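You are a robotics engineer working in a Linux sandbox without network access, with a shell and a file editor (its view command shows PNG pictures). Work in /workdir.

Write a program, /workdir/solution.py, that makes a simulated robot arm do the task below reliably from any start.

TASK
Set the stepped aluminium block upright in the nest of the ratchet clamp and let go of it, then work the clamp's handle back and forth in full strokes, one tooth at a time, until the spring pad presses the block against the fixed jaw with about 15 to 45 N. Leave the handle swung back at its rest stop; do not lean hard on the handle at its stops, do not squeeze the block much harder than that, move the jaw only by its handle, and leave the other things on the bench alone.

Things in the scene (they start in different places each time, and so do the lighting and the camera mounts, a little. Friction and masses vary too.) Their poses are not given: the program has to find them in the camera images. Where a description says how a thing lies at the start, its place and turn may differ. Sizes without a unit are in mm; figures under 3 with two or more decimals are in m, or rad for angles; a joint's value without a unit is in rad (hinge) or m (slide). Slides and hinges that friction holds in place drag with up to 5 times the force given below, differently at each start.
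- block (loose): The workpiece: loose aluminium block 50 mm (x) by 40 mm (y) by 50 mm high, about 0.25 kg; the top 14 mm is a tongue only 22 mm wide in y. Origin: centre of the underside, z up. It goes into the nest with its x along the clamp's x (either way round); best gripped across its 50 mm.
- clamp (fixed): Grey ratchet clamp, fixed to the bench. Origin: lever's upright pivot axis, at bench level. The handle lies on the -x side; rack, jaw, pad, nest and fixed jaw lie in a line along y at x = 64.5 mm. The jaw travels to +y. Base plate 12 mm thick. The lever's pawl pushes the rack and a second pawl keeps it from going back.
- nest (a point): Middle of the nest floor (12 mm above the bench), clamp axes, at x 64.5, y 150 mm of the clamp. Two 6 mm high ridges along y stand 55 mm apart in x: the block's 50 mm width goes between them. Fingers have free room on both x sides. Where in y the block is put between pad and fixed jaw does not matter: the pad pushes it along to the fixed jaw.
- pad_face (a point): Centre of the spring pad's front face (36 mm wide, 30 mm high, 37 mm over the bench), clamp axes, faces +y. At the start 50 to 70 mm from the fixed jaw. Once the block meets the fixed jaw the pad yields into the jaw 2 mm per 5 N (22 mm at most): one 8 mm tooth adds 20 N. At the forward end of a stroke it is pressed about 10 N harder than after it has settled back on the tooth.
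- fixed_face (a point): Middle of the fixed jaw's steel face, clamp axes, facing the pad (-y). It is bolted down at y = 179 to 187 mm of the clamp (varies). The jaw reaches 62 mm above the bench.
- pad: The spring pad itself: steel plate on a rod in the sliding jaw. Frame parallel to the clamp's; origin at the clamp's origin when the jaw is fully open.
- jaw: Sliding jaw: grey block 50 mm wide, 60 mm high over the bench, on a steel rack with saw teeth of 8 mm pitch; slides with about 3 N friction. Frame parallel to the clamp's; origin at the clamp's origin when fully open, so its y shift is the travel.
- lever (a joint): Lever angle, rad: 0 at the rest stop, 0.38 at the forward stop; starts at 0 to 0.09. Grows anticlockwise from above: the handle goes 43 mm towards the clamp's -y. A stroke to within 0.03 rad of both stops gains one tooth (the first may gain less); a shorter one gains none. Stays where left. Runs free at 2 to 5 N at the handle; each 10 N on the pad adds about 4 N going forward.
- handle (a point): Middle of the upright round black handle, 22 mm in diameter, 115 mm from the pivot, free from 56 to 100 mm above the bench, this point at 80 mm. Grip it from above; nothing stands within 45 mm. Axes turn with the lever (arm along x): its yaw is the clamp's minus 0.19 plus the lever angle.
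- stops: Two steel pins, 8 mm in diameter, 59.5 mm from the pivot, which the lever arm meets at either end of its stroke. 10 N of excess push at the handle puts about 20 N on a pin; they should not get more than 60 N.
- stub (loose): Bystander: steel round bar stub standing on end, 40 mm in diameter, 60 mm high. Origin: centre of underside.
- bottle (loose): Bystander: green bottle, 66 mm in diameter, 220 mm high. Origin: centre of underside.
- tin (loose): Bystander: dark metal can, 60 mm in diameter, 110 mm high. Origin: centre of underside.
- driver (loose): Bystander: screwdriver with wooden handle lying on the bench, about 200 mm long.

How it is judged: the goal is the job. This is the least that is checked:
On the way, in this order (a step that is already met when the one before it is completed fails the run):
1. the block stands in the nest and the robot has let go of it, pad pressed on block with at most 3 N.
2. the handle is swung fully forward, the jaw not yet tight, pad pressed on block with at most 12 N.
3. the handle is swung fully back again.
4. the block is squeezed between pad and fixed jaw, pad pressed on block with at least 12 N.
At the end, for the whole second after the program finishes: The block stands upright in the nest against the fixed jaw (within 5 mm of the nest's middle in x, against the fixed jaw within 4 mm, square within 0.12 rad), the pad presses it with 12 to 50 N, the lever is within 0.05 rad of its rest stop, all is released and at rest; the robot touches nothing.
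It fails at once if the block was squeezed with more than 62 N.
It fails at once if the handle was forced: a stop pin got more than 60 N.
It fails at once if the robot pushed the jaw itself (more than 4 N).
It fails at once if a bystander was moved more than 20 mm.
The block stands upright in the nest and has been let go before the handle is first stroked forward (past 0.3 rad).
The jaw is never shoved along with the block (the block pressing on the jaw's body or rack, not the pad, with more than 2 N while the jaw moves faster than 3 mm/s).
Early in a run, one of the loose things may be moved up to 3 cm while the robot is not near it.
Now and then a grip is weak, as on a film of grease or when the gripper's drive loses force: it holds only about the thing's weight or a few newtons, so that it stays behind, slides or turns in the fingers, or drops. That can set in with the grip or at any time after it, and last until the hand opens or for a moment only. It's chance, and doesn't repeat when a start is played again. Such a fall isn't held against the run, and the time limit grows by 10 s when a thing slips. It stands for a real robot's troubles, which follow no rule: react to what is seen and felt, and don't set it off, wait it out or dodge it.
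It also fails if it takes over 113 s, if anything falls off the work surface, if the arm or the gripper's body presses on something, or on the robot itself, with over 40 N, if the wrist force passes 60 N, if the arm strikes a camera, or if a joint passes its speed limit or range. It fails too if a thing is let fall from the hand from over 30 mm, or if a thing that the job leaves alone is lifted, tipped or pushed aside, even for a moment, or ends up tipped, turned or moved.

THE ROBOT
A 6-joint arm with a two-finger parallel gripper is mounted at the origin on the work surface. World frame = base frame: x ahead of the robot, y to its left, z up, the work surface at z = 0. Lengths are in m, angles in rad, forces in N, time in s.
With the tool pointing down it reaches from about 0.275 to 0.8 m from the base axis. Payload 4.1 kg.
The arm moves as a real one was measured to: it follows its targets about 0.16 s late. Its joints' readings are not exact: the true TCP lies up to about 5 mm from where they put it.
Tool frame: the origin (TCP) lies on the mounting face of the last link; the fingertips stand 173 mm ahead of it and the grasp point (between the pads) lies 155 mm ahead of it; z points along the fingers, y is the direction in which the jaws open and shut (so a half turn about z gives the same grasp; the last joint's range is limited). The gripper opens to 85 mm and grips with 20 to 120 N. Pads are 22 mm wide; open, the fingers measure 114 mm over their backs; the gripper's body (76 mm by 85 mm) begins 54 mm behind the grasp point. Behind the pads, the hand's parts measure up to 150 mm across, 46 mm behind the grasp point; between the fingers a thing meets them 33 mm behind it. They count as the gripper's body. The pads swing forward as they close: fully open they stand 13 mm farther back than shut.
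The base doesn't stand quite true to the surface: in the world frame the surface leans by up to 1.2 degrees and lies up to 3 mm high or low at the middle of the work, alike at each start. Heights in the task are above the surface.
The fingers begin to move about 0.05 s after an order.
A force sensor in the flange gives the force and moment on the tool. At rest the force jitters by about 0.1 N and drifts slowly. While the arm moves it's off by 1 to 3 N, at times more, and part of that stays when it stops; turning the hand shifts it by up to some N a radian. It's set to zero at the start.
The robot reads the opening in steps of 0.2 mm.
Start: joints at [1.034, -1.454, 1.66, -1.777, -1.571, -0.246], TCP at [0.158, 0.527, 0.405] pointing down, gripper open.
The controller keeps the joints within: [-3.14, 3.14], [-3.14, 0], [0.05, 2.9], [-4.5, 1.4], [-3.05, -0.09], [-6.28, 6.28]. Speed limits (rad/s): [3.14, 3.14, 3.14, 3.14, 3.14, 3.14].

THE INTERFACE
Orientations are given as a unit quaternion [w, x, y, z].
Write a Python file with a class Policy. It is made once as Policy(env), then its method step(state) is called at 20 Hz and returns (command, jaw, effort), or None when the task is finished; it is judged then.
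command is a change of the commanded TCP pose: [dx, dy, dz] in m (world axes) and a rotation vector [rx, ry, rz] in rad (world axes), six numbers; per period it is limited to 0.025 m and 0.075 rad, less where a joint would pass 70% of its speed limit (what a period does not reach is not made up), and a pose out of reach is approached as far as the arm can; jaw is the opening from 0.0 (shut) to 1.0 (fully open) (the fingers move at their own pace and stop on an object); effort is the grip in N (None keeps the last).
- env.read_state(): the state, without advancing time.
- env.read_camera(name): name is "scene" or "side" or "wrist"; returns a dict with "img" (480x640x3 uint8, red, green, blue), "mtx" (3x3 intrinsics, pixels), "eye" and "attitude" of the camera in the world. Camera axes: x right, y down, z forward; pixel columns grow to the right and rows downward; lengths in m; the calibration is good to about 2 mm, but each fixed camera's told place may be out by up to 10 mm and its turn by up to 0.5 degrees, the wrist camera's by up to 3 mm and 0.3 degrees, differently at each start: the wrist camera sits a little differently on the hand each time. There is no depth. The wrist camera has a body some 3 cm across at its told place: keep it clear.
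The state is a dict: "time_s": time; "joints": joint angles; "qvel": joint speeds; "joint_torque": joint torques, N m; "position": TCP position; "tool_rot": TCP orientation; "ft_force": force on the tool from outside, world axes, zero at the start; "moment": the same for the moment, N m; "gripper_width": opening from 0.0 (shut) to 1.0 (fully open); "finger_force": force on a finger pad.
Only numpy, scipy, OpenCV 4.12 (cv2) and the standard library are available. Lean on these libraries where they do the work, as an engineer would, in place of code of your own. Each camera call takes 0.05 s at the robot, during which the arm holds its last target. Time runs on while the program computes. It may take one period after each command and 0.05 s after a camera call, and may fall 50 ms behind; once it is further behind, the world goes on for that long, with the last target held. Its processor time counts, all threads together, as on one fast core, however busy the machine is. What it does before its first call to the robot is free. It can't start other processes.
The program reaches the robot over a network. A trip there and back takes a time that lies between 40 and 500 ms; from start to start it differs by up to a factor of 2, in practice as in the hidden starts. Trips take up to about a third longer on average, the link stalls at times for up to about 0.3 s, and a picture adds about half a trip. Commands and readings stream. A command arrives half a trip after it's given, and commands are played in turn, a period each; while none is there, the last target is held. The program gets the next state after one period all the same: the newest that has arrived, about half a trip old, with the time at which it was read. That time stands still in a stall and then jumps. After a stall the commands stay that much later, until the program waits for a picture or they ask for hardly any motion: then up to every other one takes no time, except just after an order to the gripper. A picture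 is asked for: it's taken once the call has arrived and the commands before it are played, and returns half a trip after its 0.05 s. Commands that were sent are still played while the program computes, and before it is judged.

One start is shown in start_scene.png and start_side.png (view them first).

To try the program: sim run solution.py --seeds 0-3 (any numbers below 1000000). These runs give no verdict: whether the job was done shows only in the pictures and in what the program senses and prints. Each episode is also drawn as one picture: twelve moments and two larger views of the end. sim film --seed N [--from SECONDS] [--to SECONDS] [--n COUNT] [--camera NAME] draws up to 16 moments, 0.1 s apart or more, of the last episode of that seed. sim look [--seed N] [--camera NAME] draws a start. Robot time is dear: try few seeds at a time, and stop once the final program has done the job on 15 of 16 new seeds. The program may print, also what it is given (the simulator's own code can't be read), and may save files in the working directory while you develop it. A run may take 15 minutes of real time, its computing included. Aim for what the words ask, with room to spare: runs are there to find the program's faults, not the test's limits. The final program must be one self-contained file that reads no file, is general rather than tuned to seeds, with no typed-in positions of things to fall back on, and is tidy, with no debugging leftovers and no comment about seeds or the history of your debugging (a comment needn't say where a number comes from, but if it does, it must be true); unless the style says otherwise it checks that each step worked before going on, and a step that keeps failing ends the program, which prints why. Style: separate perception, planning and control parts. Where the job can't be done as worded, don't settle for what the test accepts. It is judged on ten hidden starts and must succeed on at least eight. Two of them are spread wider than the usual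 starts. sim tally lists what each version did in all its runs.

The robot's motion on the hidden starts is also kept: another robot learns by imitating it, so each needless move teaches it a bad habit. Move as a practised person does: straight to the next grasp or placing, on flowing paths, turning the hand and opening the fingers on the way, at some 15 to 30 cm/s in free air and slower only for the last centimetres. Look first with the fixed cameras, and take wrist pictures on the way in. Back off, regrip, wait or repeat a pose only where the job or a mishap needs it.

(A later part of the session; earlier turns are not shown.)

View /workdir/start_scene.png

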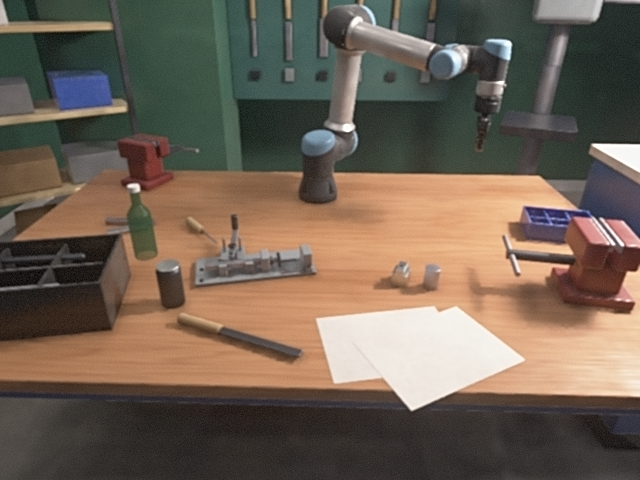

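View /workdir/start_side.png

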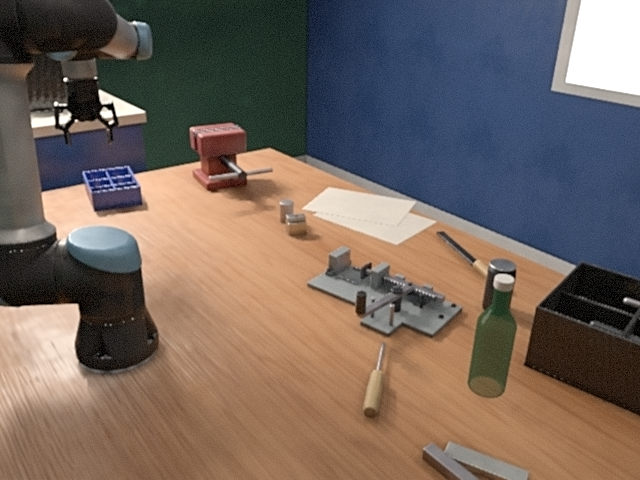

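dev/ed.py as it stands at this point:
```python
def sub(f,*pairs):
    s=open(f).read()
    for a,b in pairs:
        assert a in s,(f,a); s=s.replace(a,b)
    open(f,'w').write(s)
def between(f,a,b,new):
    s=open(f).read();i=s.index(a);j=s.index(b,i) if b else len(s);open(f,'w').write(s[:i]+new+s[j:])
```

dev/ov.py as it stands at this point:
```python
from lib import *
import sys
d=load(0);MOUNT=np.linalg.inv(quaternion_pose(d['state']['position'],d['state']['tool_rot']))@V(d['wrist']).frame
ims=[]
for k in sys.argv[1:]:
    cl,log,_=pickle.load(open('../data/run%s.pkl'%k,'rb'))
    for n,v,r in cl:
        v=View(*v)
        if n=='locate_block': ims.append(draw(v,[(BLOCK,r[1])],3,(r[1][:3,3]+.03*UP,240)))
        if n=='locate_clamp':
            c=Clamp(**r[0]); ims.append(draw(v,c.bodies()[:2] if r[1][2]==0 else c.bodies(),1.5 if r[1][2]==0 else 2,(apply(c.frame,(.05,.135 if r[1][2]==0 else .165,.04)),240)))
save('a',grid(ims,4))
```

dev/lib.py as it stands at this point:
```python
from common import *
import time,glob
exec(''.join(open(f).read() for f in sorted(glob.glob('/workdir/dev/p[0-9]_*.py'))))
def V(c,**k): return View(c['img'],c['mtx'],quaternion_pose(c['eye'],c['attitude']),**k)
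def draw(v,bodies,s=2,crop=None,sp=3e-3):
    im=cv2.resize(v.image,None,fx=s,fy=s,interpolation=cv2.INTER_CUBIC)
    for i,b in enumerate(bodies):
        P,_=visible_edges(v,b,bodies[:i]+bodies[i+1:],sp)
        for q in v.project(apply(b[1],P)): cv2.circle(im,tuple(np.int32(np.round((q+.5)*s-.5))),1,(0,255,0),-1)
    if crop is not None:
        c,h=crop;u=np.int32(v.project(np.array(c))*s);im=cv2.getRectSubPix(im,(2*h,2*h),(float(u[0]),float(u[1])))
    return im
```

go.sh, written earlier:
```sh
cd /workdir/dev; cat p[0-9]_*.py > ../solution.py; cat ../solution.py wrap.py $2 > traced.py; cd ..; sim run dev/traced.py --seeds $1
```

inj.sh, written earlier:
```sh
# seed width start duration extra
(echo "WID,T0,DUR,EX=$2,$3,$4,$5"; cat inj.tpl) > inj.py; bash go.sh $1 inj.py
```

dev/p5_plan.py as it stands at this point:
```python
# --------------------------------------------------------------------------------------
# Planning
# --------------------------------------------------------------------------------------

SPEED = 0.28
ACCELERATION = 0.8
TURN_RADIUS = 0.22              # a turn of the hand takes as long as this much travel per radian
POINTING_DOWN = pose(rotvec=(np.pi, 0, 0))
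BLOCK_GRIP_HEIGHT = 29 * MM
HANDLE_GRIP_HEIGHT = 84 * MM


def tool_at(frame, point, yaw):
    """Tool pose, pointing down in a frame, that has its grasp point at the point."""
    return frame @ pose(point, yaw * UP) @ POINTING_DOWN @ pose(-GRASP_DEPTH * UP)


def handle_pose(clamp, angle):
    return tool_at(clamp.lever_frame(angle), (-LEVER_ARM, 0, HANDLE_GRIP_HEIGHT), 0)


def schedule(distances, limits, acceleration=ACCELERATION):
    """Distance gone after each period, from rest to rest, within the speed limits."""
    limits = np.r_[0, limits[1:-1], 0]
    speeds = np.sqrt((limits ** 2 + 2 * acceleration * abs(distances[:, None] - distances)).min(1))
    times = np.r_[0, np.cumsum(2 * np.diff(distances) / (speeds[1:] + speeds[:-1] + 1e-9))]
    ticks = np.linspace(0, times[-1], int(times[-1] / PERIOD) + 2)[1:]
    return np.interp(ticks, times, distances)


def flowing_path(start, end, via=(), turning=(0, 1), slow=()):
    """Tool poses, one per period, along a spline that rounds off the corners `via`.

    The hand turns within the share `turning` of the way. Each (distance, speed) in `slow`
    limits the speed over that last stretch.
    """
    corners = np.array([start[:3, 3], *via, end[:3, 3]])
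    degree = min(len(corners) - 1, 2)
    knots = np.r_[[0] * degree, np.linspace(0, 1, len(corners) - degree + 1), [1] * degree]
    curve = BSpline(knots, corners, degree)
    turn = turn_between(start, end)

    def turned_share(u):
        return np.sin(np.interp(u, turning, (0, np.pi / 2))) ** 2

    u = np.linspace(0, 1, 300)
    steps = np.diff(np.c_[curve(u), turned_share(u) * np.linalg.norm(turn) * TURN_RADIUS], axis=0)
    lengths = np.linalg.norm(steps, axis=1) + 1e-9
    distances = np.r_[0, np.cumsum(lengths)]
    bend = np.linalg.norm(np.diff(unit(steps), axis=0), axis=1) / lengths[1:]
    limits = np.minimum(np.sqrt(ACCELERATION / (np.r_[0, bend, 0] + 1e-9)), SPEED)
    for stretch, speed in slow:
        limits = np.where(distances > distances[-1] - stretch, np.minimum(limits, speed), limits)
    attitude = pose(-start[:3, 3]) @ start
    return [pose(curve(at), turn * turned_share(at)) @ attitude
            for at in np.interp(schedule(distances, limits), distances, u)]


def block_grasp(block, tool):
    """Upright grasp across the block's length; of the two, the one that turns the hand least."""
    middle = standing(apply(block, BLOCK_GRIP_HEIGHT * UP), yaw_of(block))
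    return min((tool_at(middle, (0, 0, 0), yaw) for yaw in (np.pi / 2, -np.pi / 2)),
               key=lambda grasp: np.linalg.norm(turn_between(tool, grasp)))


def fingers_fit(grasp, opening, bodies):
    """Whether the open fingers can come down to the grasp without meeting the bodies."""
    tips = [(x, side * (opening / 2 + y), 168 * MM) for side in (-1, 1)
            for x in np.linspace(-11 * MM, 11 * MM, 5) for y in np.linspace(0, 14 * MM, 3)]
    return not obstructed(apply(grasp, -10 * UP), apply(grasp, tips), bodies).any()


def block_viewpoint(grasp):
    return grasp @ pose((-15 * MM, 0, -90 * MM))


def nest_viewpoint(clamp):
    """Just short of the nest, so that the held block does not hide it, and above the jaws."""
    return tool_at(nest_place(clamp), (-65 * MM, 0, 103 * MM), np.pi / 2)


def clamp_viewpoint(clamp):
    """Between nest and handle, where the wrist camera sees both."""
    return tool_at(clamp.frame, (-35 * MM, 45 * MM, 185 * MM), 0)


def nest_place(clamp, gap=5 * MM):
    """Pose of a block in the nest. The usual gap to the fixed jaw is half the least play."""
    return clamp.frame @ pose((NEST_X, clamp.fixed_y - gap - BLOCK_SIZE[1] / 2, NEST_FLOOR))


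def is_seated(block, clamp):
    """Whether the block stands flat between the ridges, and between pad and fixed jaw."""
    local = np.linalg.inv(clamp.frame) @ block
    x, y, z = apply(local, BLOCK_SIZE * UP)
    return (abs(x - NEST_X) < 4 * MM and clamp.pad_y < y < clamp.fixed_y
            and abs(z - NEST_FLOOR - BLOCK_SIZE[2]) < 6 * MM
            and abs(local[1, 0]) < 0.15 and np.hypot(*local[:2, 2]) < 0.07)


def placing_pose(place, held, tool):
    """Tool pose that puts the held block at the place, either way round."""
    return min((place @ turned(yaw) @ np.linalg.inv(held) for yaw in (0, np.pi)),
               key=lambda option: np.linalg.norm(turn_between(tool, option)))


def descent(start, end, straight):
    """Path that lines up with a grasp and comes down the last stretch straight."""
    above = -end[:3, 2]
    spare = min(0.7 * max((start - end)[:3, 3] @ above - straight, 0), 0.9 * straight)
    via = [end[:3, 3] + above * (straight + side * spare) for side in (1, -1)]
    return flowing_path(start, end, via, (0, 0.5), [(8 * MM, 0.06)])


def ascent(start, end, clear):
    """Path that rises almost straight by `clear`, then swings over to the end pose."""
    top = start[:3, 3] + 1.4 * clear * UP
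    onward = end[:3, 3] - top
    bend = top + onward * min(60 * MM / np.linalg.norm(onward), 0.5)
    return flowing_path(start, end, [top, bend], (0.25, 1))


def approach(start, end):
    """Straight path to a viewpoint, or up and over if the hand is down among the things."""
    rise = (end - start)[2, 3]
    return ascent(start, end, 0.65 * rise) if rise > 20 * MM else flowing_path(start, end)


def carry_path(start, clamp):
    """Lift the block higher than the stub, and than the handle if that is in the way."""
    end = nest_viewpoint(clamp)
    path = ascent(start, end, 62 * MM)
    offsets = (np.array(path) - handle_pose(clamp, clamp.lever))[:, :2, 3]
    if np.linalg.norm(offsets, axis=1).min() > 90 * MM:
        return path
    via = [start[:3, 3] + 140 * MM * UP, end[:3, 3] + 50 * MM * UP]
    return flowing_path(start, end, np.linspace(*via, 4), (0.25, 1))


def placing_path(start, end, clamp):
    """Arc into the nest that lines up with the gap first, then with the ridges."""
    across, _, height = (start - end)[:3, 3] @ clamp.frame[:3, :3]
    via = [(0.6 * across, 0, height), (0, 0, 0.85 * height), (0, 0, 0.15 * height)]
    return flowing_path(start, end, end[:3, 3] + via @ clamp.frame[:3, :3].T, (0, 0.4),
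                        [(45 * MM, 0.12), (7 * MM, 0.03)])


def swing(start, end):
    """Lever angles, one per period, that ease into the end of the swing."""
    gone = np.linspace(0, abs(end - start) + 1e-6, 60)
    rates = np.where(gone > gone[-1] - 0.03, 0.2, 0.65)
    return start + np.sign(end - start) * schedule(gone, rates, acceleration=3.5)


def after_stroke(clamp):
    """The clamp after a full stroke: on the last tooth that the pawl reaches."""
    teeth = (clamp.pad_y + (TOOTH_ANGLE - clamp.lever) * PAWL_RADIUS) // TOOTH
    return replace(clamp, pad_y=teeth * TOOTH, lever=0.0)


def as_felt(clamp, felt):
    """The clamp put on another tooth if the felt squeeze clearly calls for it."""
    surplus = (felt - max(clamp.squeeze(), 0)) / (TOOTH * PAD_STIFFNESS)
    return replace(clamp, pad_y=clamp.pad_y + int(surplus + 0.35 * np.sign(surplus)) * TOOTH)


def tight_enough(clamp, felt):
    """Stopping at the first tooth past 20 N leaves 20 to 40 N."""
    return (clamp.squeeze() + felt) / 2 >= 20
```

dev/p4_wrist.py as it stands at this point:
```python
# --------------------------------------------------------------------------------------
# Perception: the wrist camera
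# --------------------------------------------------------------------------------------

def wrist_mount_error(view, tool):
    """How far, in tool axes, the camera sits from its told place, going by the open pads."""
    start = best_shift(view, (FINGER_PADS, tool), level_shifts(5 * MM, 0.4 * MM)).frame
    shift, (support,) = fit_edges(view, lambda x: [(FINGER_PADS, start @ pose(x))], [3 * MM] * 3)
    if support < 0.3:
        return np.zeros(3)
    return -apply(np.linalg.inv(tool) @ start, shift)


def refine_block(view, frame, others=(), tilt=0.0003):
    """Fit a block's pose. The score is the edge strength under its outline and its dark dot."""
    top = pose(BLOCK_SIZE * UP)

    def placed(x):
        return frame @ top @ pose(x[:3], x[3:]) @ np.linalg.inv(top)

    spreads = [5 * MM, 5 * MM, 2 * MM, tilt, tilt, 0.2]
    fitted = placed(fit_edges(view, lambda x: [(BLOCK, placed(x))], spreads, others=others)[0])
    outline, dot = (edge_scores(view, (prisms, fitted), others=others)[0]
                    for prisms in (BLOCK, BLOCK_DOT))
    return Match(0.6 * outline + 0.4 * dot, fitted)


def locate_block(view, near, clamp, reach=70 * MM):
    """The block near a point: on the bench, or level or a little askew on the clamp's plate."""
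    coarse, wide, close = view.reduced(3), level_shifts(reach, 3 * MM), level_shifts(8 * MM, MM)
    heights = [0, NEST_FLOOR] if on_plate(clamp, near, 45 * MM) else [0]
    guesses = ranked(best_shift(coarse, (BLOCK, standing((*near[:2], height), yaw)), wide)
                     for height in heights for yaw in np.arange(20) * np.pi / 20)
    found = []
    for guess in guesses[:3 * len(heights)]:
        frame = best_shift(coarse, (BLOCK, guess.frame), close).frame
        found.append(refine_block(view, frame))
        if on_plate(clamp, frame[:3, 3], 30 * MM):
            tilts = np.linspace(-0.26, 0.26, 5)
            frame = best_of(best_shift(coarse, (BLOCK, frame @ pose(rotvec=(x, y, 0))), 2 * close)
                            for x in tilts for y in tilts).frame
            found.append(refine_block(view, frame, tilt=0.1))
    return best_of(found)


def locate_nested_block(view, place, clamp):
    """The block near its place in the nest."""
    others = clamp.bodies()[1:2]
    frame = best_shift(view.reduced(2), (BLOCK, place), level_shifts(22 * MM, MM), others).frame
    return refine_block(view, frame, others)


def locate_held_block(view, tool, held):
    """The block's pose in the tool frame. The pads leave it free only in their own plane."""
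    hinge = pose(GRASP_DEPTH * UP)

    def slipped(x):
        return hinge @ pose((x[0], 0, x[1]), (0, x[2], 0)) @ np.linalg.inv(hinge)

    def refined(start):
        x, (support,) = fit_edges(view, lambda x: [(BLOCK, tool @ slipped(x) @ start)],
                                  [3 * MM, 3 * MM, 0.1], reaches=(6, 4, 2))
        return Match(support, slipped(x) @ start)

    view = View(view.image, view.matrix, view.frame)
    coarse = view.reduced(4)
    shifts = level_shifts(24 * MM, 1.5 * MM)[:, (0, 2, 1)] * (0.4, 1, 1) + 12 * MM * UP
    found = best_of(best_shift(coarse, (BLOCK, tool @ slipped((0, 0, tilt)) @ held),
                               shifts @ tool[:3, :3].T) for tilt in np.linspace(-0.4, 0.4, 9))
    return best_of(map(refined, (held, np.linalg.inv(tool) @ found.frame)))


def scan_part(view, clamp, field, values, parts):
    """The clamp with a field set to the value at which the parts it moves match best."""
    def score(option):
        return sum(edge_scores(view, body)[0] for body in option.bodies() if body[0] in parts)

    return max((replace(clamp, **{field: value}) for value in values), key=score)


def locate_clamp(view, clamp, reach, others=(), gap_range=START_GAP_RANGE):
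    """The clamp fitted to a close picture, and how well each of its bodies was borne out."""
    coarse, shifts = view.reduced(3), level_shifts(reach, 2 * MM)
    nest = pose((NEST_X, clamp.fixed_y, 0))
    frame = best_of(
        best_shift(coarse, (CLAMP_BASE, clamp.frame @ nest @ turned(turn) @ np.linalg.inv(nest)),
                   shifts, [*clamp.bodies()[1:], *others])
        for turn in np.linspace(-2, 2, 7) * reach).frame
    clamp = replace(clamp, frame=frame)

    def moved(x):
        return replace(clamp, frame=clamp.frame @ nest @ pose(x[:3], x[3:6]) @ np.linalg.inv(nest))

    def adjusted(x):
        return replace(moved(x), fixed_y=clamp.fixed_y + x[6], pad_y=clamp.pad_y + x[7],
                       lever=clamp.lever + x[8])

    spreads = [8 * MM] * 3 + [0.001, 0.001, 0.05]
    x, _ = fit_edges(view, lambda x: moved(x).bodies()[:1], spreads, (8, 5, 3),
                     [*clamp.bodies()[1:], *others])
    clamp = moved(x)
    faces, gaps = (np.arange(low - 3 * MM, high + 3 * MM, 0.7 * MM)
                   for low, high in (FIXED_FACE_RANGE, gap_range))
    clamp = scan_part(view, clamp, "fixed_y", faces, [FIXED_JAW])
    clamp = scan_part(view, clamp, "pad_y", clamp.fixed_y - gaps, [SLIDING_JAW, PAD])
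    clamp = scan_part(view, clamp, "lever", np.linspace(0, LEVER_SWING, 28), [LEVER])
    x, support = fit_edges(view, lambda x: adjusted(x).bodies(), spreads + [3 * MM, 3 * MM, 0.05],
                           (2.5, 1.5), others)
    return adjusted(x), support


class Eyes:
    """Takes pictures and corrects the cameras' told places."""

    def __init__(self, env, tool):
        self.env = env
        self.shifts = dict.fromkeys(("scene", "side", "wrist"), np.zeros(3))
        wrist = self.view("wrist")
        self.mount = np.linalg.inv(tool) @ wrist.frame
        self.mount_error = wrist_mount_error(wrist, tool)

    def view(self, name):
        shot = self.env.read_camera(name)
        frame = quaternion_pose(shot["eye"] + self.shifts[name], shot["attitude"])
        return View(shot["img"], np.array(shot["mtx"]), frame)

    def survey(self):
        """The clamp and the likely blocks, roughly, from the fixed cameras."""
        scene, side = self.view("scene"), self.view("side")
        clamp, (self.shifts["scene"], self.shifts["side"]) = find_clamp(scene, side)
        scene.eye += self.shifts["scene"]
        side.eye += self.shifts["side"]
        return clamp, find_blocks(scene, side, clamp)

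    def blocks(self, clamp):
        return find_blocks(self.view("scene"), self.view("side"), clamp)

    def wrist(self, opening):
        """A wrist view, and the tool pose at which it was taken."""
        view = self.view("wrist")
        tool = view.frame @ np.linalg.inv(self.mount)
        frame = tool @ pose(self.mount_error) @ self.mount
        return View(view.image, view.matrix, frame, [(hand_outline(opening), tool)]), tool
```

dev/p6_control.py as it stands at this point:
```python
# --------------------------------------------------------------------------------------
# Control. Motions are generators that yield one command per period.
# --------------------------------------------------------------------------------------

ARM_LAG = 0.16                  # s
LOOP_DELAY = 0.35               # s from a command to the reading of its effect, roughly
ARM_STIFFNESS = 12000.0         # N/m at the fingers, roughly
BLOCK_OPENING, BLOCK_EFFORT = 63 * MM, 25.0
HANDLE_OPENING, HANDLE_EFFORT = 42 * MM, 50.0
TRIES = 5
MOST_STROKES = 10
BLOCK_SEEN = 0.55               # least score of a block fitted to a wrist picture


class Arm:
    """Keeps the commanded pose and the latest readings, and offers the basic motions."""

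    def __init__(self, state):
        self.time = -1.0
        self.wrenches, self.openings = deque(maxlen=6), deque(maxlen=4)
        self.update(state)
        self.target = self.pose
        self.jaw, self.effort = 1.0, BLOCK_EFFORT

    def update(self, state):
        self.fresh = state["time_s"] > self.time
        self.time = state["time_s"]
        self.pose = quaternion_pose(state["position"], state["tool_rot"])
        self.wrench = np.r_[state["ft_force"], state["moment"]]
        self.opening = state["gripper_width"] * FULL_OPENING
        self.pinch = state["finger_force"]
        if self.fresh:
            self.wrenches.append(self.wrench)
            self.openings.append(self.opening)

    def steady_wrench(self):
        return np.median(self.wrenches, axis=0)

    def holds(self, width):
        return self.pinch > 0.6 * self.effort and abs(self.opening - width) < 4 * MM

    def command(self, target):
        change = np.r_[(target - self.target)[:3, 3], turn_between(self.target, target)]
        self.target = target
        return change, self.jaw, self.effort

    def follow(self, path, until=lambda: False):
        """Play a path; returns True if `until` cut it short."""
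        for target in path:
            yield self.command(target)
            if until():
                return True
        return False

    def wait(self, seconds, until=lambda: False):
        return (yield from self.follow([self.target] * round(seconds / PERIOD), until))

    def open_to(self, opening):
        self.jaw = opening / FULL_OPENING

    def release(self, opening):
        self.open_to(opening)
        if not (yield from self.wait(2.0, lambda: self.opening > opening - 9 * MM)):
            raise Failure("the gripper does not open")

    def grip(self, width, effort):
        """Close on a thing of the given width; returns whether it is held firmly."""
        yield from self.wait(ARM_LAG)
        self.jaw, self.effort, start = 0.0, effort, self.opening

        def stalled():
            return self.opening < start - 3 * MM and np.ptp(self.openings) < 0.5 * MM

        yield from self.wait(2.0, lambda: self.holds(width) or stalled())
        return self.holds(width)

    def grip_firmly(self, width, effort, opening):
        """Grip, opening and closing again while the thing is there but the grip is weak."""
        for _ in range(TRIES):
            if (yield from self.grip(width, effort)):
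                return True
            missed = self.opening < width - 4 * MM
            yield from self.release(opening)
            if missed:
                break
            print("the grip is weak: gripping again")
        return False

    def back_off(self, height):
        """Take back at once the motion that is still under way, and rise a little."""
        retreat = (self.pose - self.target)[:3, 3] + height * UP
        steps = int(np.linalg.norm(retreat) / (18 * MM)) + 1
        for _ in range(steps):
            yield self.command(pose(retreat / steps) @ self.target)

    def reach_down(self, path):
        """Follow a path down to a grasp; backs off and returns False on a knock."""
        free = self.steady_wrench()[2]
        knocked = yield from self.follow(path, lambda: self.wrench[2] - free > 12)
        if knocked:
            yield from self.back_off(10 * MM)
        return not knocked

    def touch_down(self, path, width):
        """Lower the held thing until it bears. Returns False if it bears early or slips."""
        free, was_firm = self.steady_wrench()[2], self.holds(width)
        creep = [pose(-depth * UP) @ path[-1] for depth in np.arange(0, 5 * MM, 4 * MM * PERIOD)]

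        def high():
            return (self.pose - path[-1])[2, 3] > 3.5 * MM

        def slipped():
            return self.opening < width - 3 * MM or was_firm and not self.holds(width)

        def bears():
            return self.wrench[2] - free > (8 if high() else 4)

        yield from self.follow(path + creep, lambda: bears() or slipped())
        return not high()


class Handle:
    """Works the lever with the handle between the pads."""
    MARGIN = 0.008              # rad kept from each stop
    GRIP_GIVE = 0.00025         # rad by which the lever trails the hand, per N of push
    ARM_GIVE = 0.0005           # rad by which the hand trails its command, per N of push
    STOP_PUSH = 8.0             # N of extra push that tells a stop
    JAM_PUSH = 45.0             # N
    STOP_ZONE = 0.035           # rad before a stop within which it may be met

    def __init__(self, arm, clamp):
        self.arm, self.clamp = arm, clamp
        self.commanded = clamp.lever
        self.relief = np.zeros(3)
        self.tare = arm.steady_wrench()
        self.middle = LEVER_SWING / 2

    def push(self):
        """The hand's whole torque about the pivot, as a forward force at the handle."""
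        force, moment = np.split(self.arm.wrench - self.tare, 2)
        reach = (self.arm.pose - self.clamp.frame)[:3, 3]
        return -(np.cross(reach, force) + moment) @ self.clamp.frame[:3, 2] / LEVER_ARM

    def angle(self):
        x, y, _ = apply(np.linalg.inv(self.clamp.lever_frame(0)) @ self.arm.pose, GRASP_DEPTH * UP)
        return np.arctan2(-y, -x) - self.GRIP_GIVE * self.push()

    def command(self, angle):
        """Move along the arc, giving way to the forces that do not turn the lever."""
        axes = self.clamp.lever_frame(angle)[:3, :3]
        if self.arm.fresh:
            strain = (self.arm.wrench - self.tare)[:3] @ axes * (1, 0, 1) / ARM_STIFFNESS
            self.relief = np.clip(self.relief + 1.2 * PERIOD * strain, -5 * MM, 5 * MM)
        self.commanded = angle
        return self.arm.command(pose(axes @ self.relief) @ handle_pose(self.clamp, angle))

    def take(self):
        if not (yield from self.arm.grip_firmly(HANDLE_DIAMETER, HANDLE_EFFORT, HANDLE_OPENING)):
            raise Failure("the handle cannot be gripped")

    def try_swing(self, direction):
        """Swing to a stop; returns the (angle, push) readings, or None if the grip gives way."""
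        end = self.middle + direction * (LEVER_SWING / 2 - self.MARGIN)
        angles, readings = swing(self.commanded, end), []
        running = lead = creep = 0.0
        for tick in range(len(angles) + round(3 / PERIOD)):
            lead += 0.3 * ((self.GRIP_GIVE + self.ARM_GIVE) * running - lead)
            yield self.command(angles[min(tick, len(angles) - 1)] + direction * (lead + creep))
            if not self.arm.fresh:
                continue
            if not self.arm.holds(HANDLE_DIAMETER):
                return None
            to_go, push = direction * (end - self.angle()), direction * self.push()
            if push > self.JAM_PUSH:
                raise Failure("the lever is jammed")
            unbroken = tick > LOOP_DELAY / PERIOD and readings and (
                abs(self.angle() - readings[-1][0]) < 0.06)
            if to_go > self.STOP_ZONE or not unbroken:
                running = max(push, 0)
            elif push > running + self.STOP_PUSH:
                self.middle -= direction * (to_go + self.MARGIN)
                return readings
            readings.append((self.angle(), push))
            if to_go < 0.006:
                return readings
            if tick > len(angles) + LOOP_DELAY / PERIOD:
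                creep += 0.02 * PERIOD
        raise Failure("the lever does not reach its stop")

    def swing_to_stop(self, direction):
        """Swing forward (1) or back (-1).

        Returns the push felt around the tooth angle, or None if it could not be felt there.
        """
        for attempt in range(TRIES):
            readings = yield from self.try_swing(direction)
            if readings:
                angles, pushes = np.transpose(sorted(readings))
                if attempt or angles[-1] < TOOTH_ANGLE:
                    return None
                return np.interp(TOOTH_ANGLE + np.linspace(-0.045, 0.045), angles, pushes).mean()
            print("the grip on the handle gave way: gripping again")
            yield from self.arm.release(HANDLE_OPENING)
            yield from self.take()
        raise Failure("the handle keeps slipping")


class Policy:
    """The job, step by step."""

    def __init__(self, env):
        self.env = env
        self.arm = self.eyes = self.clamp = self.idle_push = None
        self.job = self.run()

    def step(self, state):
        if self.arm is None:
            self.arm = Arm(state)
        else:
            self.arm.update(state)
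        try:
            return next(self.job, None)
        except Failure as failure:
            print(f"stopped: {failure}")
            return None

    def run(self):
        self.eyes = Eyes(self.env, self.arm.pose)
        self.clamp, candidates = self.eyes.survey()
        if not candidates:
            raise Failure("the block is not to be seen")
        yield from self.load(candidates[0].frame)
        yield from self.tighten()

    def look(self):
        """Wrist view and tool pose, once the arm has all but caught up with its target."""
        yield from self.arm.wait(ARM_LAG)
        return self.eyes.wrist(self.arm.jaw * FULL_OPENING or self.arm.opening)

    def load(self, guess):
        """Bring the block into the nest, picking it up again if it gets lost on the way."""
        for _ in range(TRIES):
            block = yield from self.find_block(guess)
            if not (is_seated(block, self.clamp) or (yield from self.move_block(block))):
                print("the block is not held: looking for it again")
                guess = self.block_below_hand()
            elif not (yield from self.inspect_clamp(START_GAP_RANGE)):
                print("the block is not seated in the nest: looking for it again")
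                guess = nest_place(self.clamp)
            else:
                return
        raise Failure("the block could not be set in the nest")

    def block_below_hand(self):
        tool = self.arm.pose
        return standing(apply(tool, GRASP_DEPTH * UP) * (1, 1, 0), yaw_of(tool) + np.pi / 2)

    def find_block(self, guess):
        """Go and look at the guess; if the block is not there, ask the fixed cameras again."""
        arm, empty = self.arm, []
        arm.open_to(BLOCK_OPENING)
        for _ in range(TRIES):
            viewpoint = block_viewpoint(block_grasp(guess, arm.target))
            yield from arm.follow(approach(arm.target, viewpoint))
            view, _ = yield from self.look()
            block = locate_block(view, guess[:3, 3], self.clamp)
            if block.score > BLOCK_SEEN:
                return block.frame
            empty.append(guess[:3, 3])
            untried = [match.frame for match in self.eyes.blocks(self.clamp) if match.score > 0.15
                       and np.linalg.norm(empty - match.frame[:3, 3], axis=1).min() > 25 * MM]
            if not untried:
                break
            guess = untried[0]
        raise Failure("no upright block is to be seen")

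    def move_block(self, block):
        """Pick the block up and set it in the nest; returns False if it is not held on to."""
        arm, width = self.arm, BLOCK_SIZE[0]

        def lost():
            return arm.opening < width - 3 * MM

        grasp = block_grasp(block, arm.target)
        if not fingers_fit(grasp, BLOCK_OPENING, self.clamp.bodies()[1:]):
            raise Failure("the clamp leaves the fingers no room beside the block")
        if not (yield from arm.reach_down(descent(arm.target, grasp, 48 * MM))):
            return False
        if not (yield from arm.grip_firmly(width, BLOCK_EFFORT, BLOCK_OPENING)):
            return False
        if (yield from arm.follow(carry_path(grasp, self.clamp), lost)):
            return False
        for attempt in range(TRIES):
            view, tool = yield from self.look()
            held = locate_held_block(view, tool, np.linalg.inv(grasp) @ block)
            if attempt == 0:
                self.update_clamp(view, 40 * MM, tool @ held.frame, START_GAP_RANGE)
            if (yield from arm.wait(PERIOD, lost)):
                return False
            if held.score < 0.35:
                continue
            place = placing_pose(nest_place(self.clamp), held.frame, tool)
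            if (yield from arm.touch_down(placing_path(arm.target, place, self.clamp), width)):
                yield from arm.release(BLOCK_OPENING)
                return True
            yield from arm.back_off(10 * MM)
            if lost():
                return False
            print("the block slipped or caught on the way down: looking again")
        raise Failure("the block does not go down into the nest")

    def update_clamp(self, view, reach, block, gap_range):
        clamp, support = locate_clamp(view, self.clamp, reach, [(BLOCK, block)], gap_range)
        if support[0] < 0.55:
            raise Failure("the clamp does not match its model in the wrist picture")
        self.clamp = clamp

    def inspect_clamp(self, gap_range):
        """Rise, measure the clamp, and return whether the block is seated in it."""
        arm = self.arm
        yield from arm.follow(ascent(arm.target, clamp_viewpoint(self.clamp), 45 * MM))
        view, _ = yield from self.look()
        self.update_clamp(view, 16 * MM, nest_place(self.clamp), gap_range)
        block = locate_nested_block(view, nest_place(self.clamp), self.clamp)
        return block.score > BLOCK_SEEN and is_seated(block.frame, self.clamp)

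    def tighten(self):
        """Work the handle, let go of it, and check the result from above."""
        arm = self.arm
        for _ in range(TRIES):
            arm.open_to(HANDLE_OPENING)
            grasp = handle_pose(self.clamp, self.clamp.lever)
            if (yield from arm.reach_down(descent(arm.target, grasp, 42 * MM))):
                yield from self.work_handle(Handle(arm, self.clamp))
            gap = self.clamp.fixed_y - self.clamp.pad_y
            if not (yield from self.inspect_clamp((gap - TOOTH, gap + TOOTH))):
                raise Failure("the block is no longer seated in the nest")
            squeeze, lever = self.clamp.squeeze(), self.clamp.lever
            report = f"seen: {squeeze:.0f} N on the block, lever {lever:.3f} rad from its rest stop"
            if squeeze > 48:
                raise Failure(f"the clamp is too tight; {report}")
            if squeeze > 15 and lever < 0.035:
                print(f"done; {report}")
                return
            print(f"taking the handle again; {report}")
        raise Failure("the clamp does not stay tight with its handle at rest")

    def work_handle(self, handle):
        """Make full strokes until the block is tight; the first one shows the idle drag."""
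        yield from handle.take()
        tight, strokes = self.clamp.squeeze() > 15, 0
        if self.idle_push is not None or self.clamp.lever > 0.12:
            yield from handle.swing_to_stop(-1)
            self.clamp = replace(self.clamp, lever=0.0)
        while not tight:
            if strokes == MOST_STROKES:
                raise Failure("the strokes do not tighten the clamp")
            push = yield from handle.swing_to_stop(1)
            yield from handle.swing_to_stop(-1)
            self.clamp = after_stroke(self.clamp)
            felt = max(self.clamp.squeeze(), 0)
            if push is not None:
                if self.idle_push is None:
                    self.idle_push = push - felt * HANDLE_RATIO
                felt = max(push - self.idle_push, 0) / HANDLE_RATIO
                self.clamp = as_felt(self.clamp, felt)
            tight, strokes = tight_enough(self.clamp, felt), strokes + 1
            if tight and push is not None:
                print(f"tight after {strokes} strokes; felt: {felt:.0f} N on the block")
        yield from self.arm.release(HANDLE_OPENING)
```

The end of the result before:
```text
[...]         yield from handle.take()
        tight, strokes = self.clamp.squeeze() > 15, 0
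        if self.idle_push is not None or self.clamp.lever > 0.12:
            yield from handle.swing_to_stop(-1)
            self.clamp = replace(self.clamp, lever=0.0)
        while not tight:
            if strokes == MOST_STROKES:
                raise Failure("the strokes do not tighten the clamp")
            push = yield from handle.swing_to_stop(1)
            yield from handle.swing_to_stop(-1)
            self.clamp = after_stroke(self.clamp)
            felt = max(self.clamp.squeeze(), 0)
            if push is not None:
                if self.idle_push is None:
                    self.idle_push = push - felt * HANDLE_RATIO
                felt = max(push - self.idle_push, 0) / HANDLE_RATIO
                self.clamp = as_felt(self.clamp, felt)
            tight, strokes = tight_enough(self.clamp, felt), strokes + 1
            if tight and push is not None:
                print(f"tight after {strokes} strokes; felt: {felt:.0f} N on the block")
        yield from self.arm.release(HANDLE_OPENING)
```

```bash
cd /workdir/dev; python3 - <<'E'
from ed import *
sub('p5_plan.py',('''def nest_place(clamp, gap=5 * MM):
    """Pose of a block in the nest. The usual gap to the fixed jaw is half the least play."""
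''','''def nest_place(clamp):
    """Where the block is set down: half the least possible play away from the fixed jaw."""
    gap = (START_GAP_RANGE[0] - BLOCK_SIZE[1]) / 2
'''))
sub('p4_wrist.py',('''    """The clamp fitted to a close picture, and how well each of its bodies was borne out."""
''','''    """The clamp fitted to a close picture, and how well each of its bodies was borne out.

    The base is sought within `reach` of where it was thought to be, and over a turn that
    grows with it; then the moving parts are scanned, and last all are fitted together.
    """
'''))
sub('p6_control.py',('''            unbroken = tick > LOOP_DELAY / PERIOD and readings and (
                abs(self.angle() - readings[-1][0]) < 0.06)
''','''            # A rise in the push tells a stop only if the readings before it have no gap.
            unbroken = (tick > LOOP_DELAY / PERIOD and readings
                        and abs(self.angle() - readings[-1][0]) < 0.06)
'''))
E
bash inj.sh 28 50 59 4 2; cd /workdir/dev; python3 ov.py 26
```

View /workdir/pics/a.png

```text
seed 28: ran (29.23 s, 1.24 s of it while the program computed)
  peaks (forces smoothed over 0.04 s; joint_speed as a share of its limit): {'wrist_N': 13.25, 'joint_speed': 0.36}
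  printed:
      [3.4] locate_block 0.80 [5.960e+02 3.749e+02 4.000e-01] d[13.  6.] yaw 2.80 up 1.000
      [7.5] locate_held_block 0.86 [-0.7  0.   0.4] 0.005
      [7.5] locate_clamp [0.96 0.78 0.   0.   0.  ] d[11.4 -3.6  2.2] z2.3 n[-0.021  0.005] fix 180.3 pad 133.2 lev 0.000
      INJECT 8.425 [ 60. 156.  95.]
    the block slipped or caught on the way down: looking again
      [8.9] locate_held_block 0.37 [0.6 0.  1.2] 0.014
    the block is not held: looking for it again
      [9.7] locate_block 0.75 [652.5 -38.4  15.3] d[19. -7.] yaw 2.95 up 1.000
      [12.4] locate_clamp [0.89 0.72 0.91 0.96 0.98] d[ 0.4 -3.  -0.2] z2.1 n[-0.023  0.007] fix 181.7 pad 118.9 lev 0.079
      [12.4] locate_nested_block 0.83 [-1.8 -0.2 -2.5] yaw 0.033
    tight after 5 strokes; felt: 27 N on the block
      [27.5] locate_clamp [0.93 0.8  0.87 0.96 0.96] d[-0.3  0.1 -0.4] z2.0 n[-0.023  0.008] fix 181.9 pad 152.0 lev 0.006
      [27.5] locate_nested_block 0.80 [-1.2  6.1 -2.3] yaw -0.003
    done; seen: 25 N on the block, lever 0.006 rad from its rest stop
      saved run 26
seed 28 drawn, picture: /workdir/pics/film_69_28.png
1 run
```

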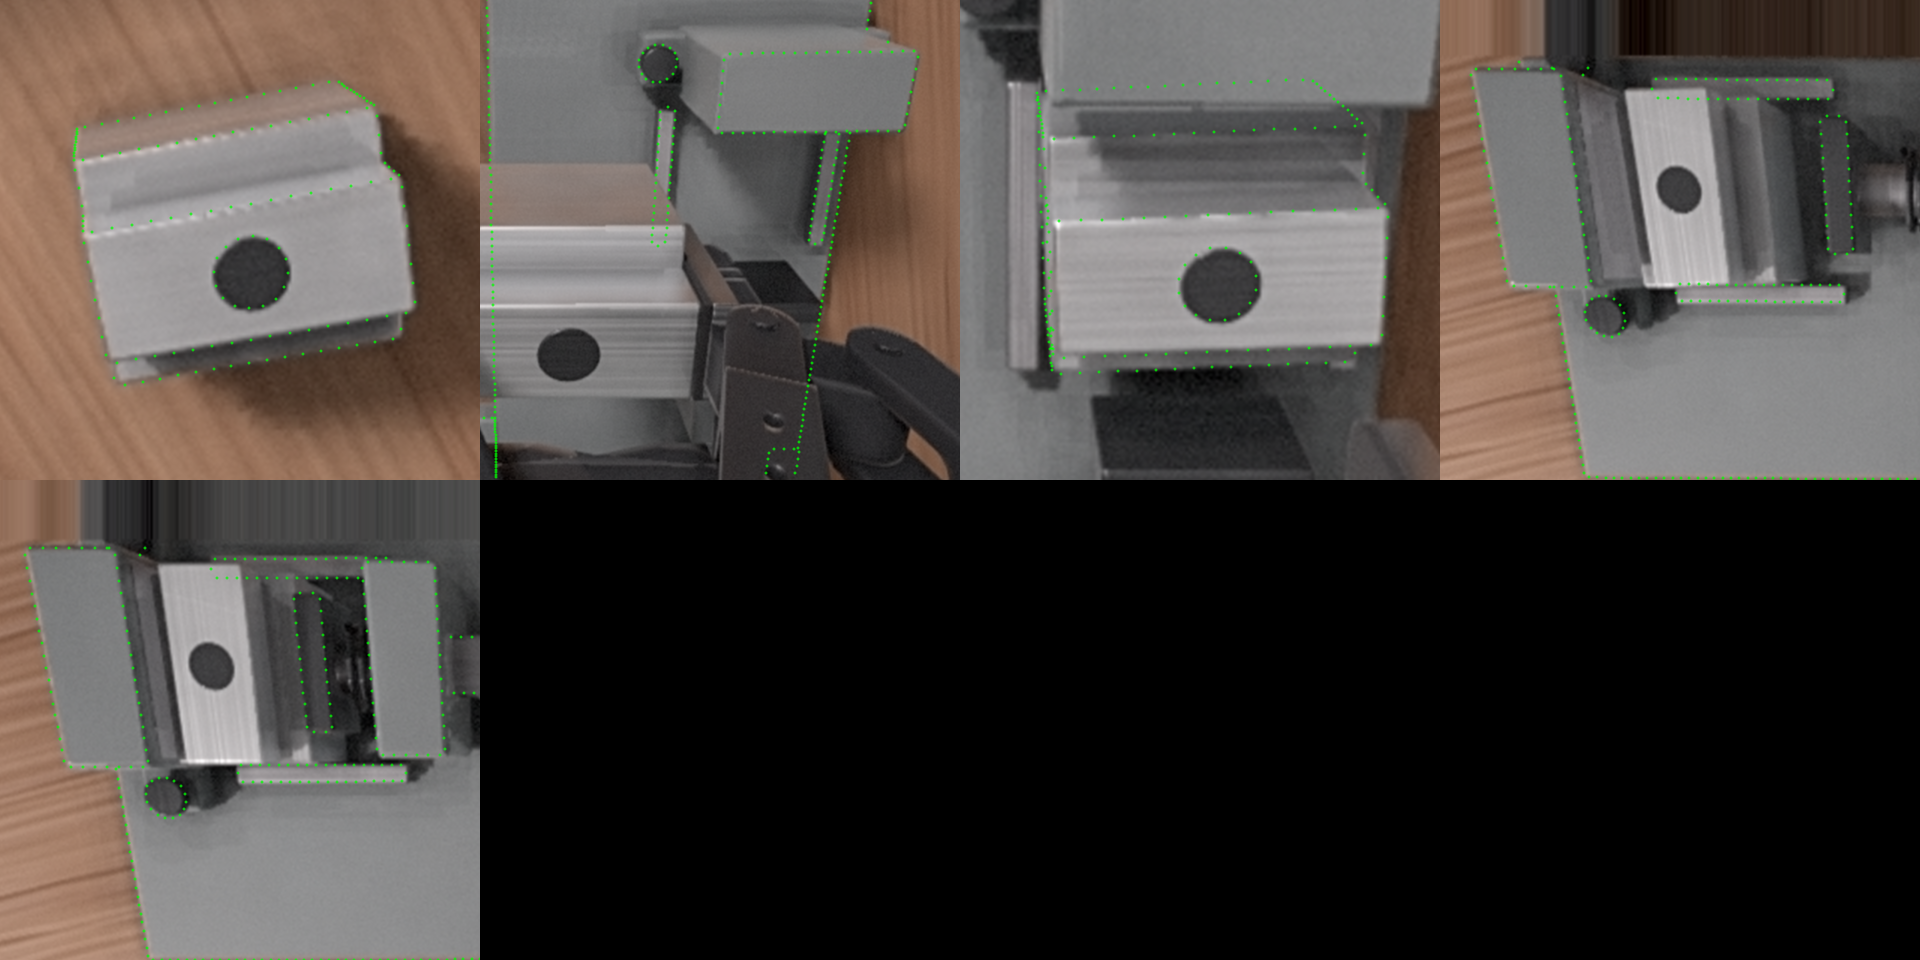

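```bash
cd /workdir; sim run solution.py --seeds 1000-1007 | tee dev/final_a.txt
```

```text
seed 1000: ran (29.05 s, 0.92 s of it while the program computed)
  peaks (forces smoothed over 0.04 s; joint_speed as a share of its limit): {'wrist_N': 15.18, 'joint_speed': 0.38}
  printed:
    tight after 4 strokes; felt: 27 N on the block
    done; seen: 28 N on the block, lever 0.005 rad from its rest stop
seed 1001: ran (26.73 s, 0.97 s of it while the program computed)
  peaks (forces smoothed over 0.04 s; joint_speed as a share of its limit): {'wrist_N': 16.57, 'joint_speed': 0.42}
  printed:
    tight after 4 strokes; felt: 28 N on the block
    done; seen: 28 N on the block, lever 0.014 rad from its rest stop
seed 1002: ran (28.18 s, 0.97 s of it while the program computed)
  peaks (forces smoothed over 0.04 s; joint_speed as a share of its limit): {'wrist_N': 13.46, 'joint_speed': 0.41}
  printed:
    tight after 4 strokes; felt: 21 N on the block
    done; seen: 21 N on the block, lever 0.009 rad from its rest stop
seed 1003: ran (28.13 s, 0.89 s of it while the program computed)
  peaks (forces smoothed over 0.04 s; joint_speed as a share of its limit): {'wrist_N': 23.34, 'joint_speed': 0.36}
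  printed:
    tight after 4 strokes; felt: 37 N on the block
    done; seen: 37 N on the block, lever 0.006 rad from its rest stop
seed 1004: ran (9.31 s, 0.92 s of it while the program computed)
  peaks (forces smoothed over 0.04 s; joint_speed as a share of its limit): {'wrist_N': 6.16, 'joint_speed': 0.29}
  printed:
    stopped: the clamp does not match its model in the wrist picture
seed 1005: ran (28.2 s, 0.87 s of it while the program computed)
  peaks (forces smoothed over 0.04 s; joint_speed as a share of its limit): {'wrist_N': 19.7, 'joint_speed': 0.36}
  printed:
    tight after 4 strokes; felt: 33 N on the block
    done; seen: 32 N on the block, lever 0.004 rad from its rest stop
seed 1006: ran (25.07 s, 1.0 s of it while the program computed)
  peaks (forces smoothed over 0.04 s; joint_speed as a share of its limit): {'wrist_N': 17.29, 'joint_speed': 0.36}
  printed:
    tight after 3 strokes; felt: 26 N on the block
    done; seen: 25 N on the block, lever 0.005 rad from its rest stop
seed 1007: ran (30.08 s, 0.85 s of it while the program computed)
  peaks (forces smoothed over 0.04 s; joint_speed as a share of its limit): {'wrist_N': 14.1, 'joint_speed': 0.37}
  printed:
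    tight after 5 strokes; felt: 32 N on the block
    done; seen: 34 N on the block, lever 0.002 rad from its rest stop
seed 1000 drawn, picture: /workdir/pics/film_77_1000.png
seed 1001 drawn, picture: /workdir/pics/film_77_1001.png
seed 1002 drawn, picture: /workdir/pics/film_77_1002.png
seed 1003 drawn, picture: /workdir/pics/film_77_1003.png
seed 1004 drawn, picture: /workdir/pics/film_77_1004.png
seed 1005 drawn, picture: /workdir/pics/film_77_1005.png
seed 1006 drawn, picture: /workdir/pics/film_77_1006.png
seed 1007 drawn, picture: /workdir/pics/film_77_1007.png
8 run
```

View /workdir/pics/film_77_1004.png

```bash
cd /workdir/dev; bash go.sh 1004; python3 - <<'E'
from lib import *
cl,log,c0=pickle.load(open('../data/run27.pkl','rb'))
n,v,r=[x for x in cl if x[0]=='locate_clamp'][0]
save('a',np.hstack([draw(View(*v),Clamp(**c).bodies()[:2],1.5) for c in (c0,r[0])]));print(c0)
E
```

View /workdir/pics/a.png

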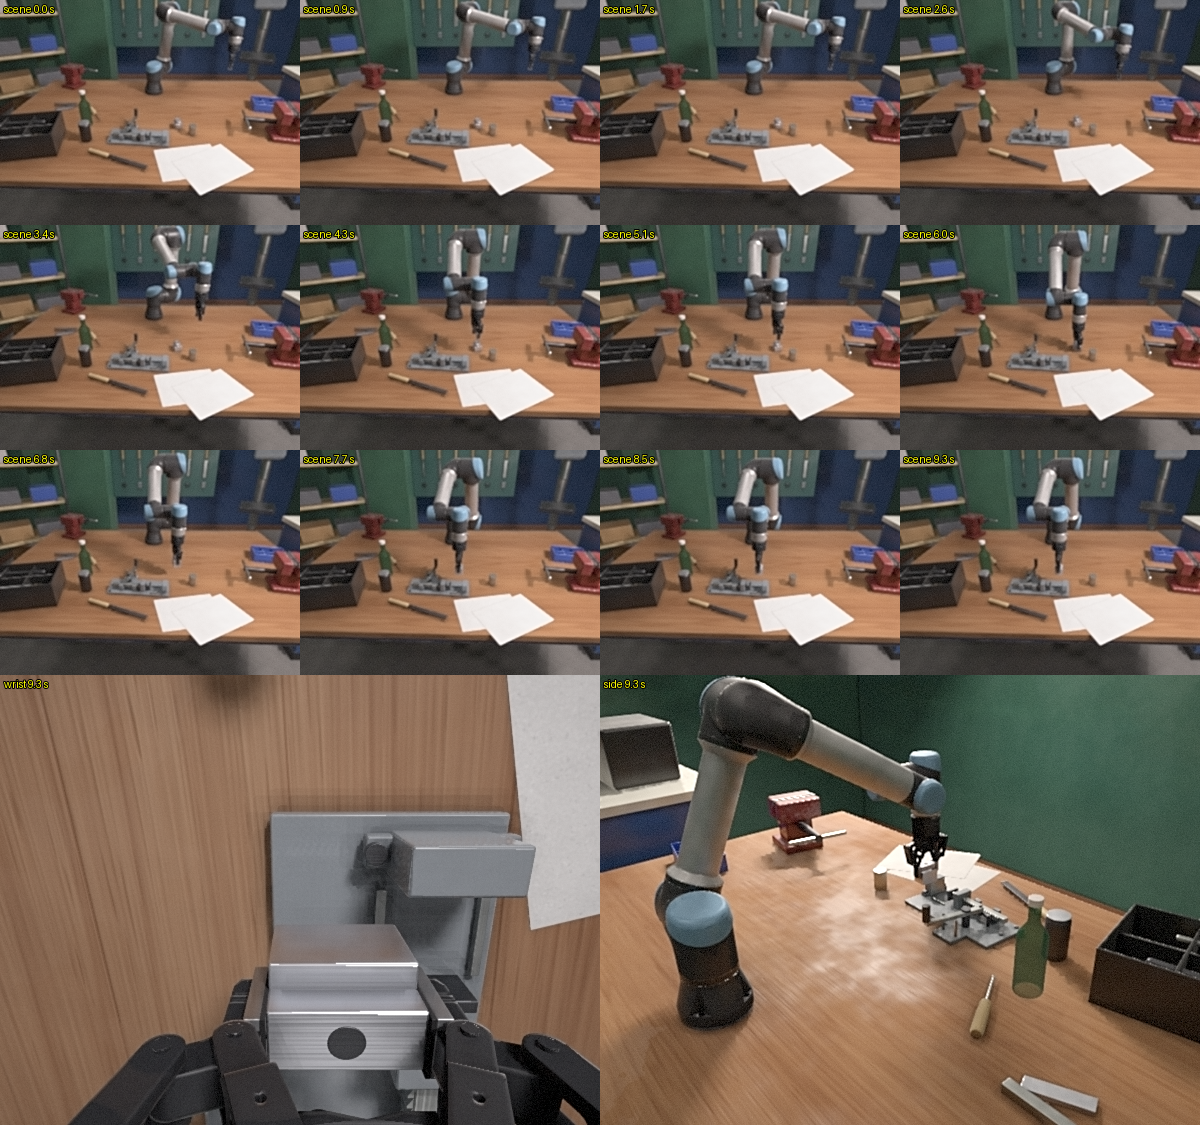

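```text
seed 1004: ran (9.25 s, 0.88 s of it while the program computed)
  peaks (forces smoothed over 0.04 s; joint_speed as a share of its limit): {'wrist_N': 6.16, 'joint_speed': 0.29}
  printed:
      [4.2] locate_block 0.75 [513.  148.5   0.8] d[-29.   2.] yaw 0.21 up 1.000
      [7.5] locate_held_block 0.80 [ 0.1  0.  -1. ] -0.007
      [7.5] locate_clamp [0.53 0.52 0.   0.   0.  ] d[-3.  -4.2  0.5] z0.4 n[-0.021  0.005] fix 185.1 pad 138.1 lev 0.000
    stopped: the clamp does not match its model in the wrist picture
      saved run 27
seed 1004 drawn, picture: /workdir/pics/film_78_1004.png
1 run
{'frame': array([[ 0.9979773 ,  0.06000319, -0.02099837,  0.619     ],
       [-0.05991085,  0.99819121,  0.00499961, -0.12125   ],
       [ 0.02126038, -0.00373147,  0.99976701,  0.        ],
       [ 0.        ,  0.        ,  0.        ,  1.        ]]), 'fixed_y': np.float64(0.183), 'pad_y': np.float64(0.123), 'lever': 0.0}
```

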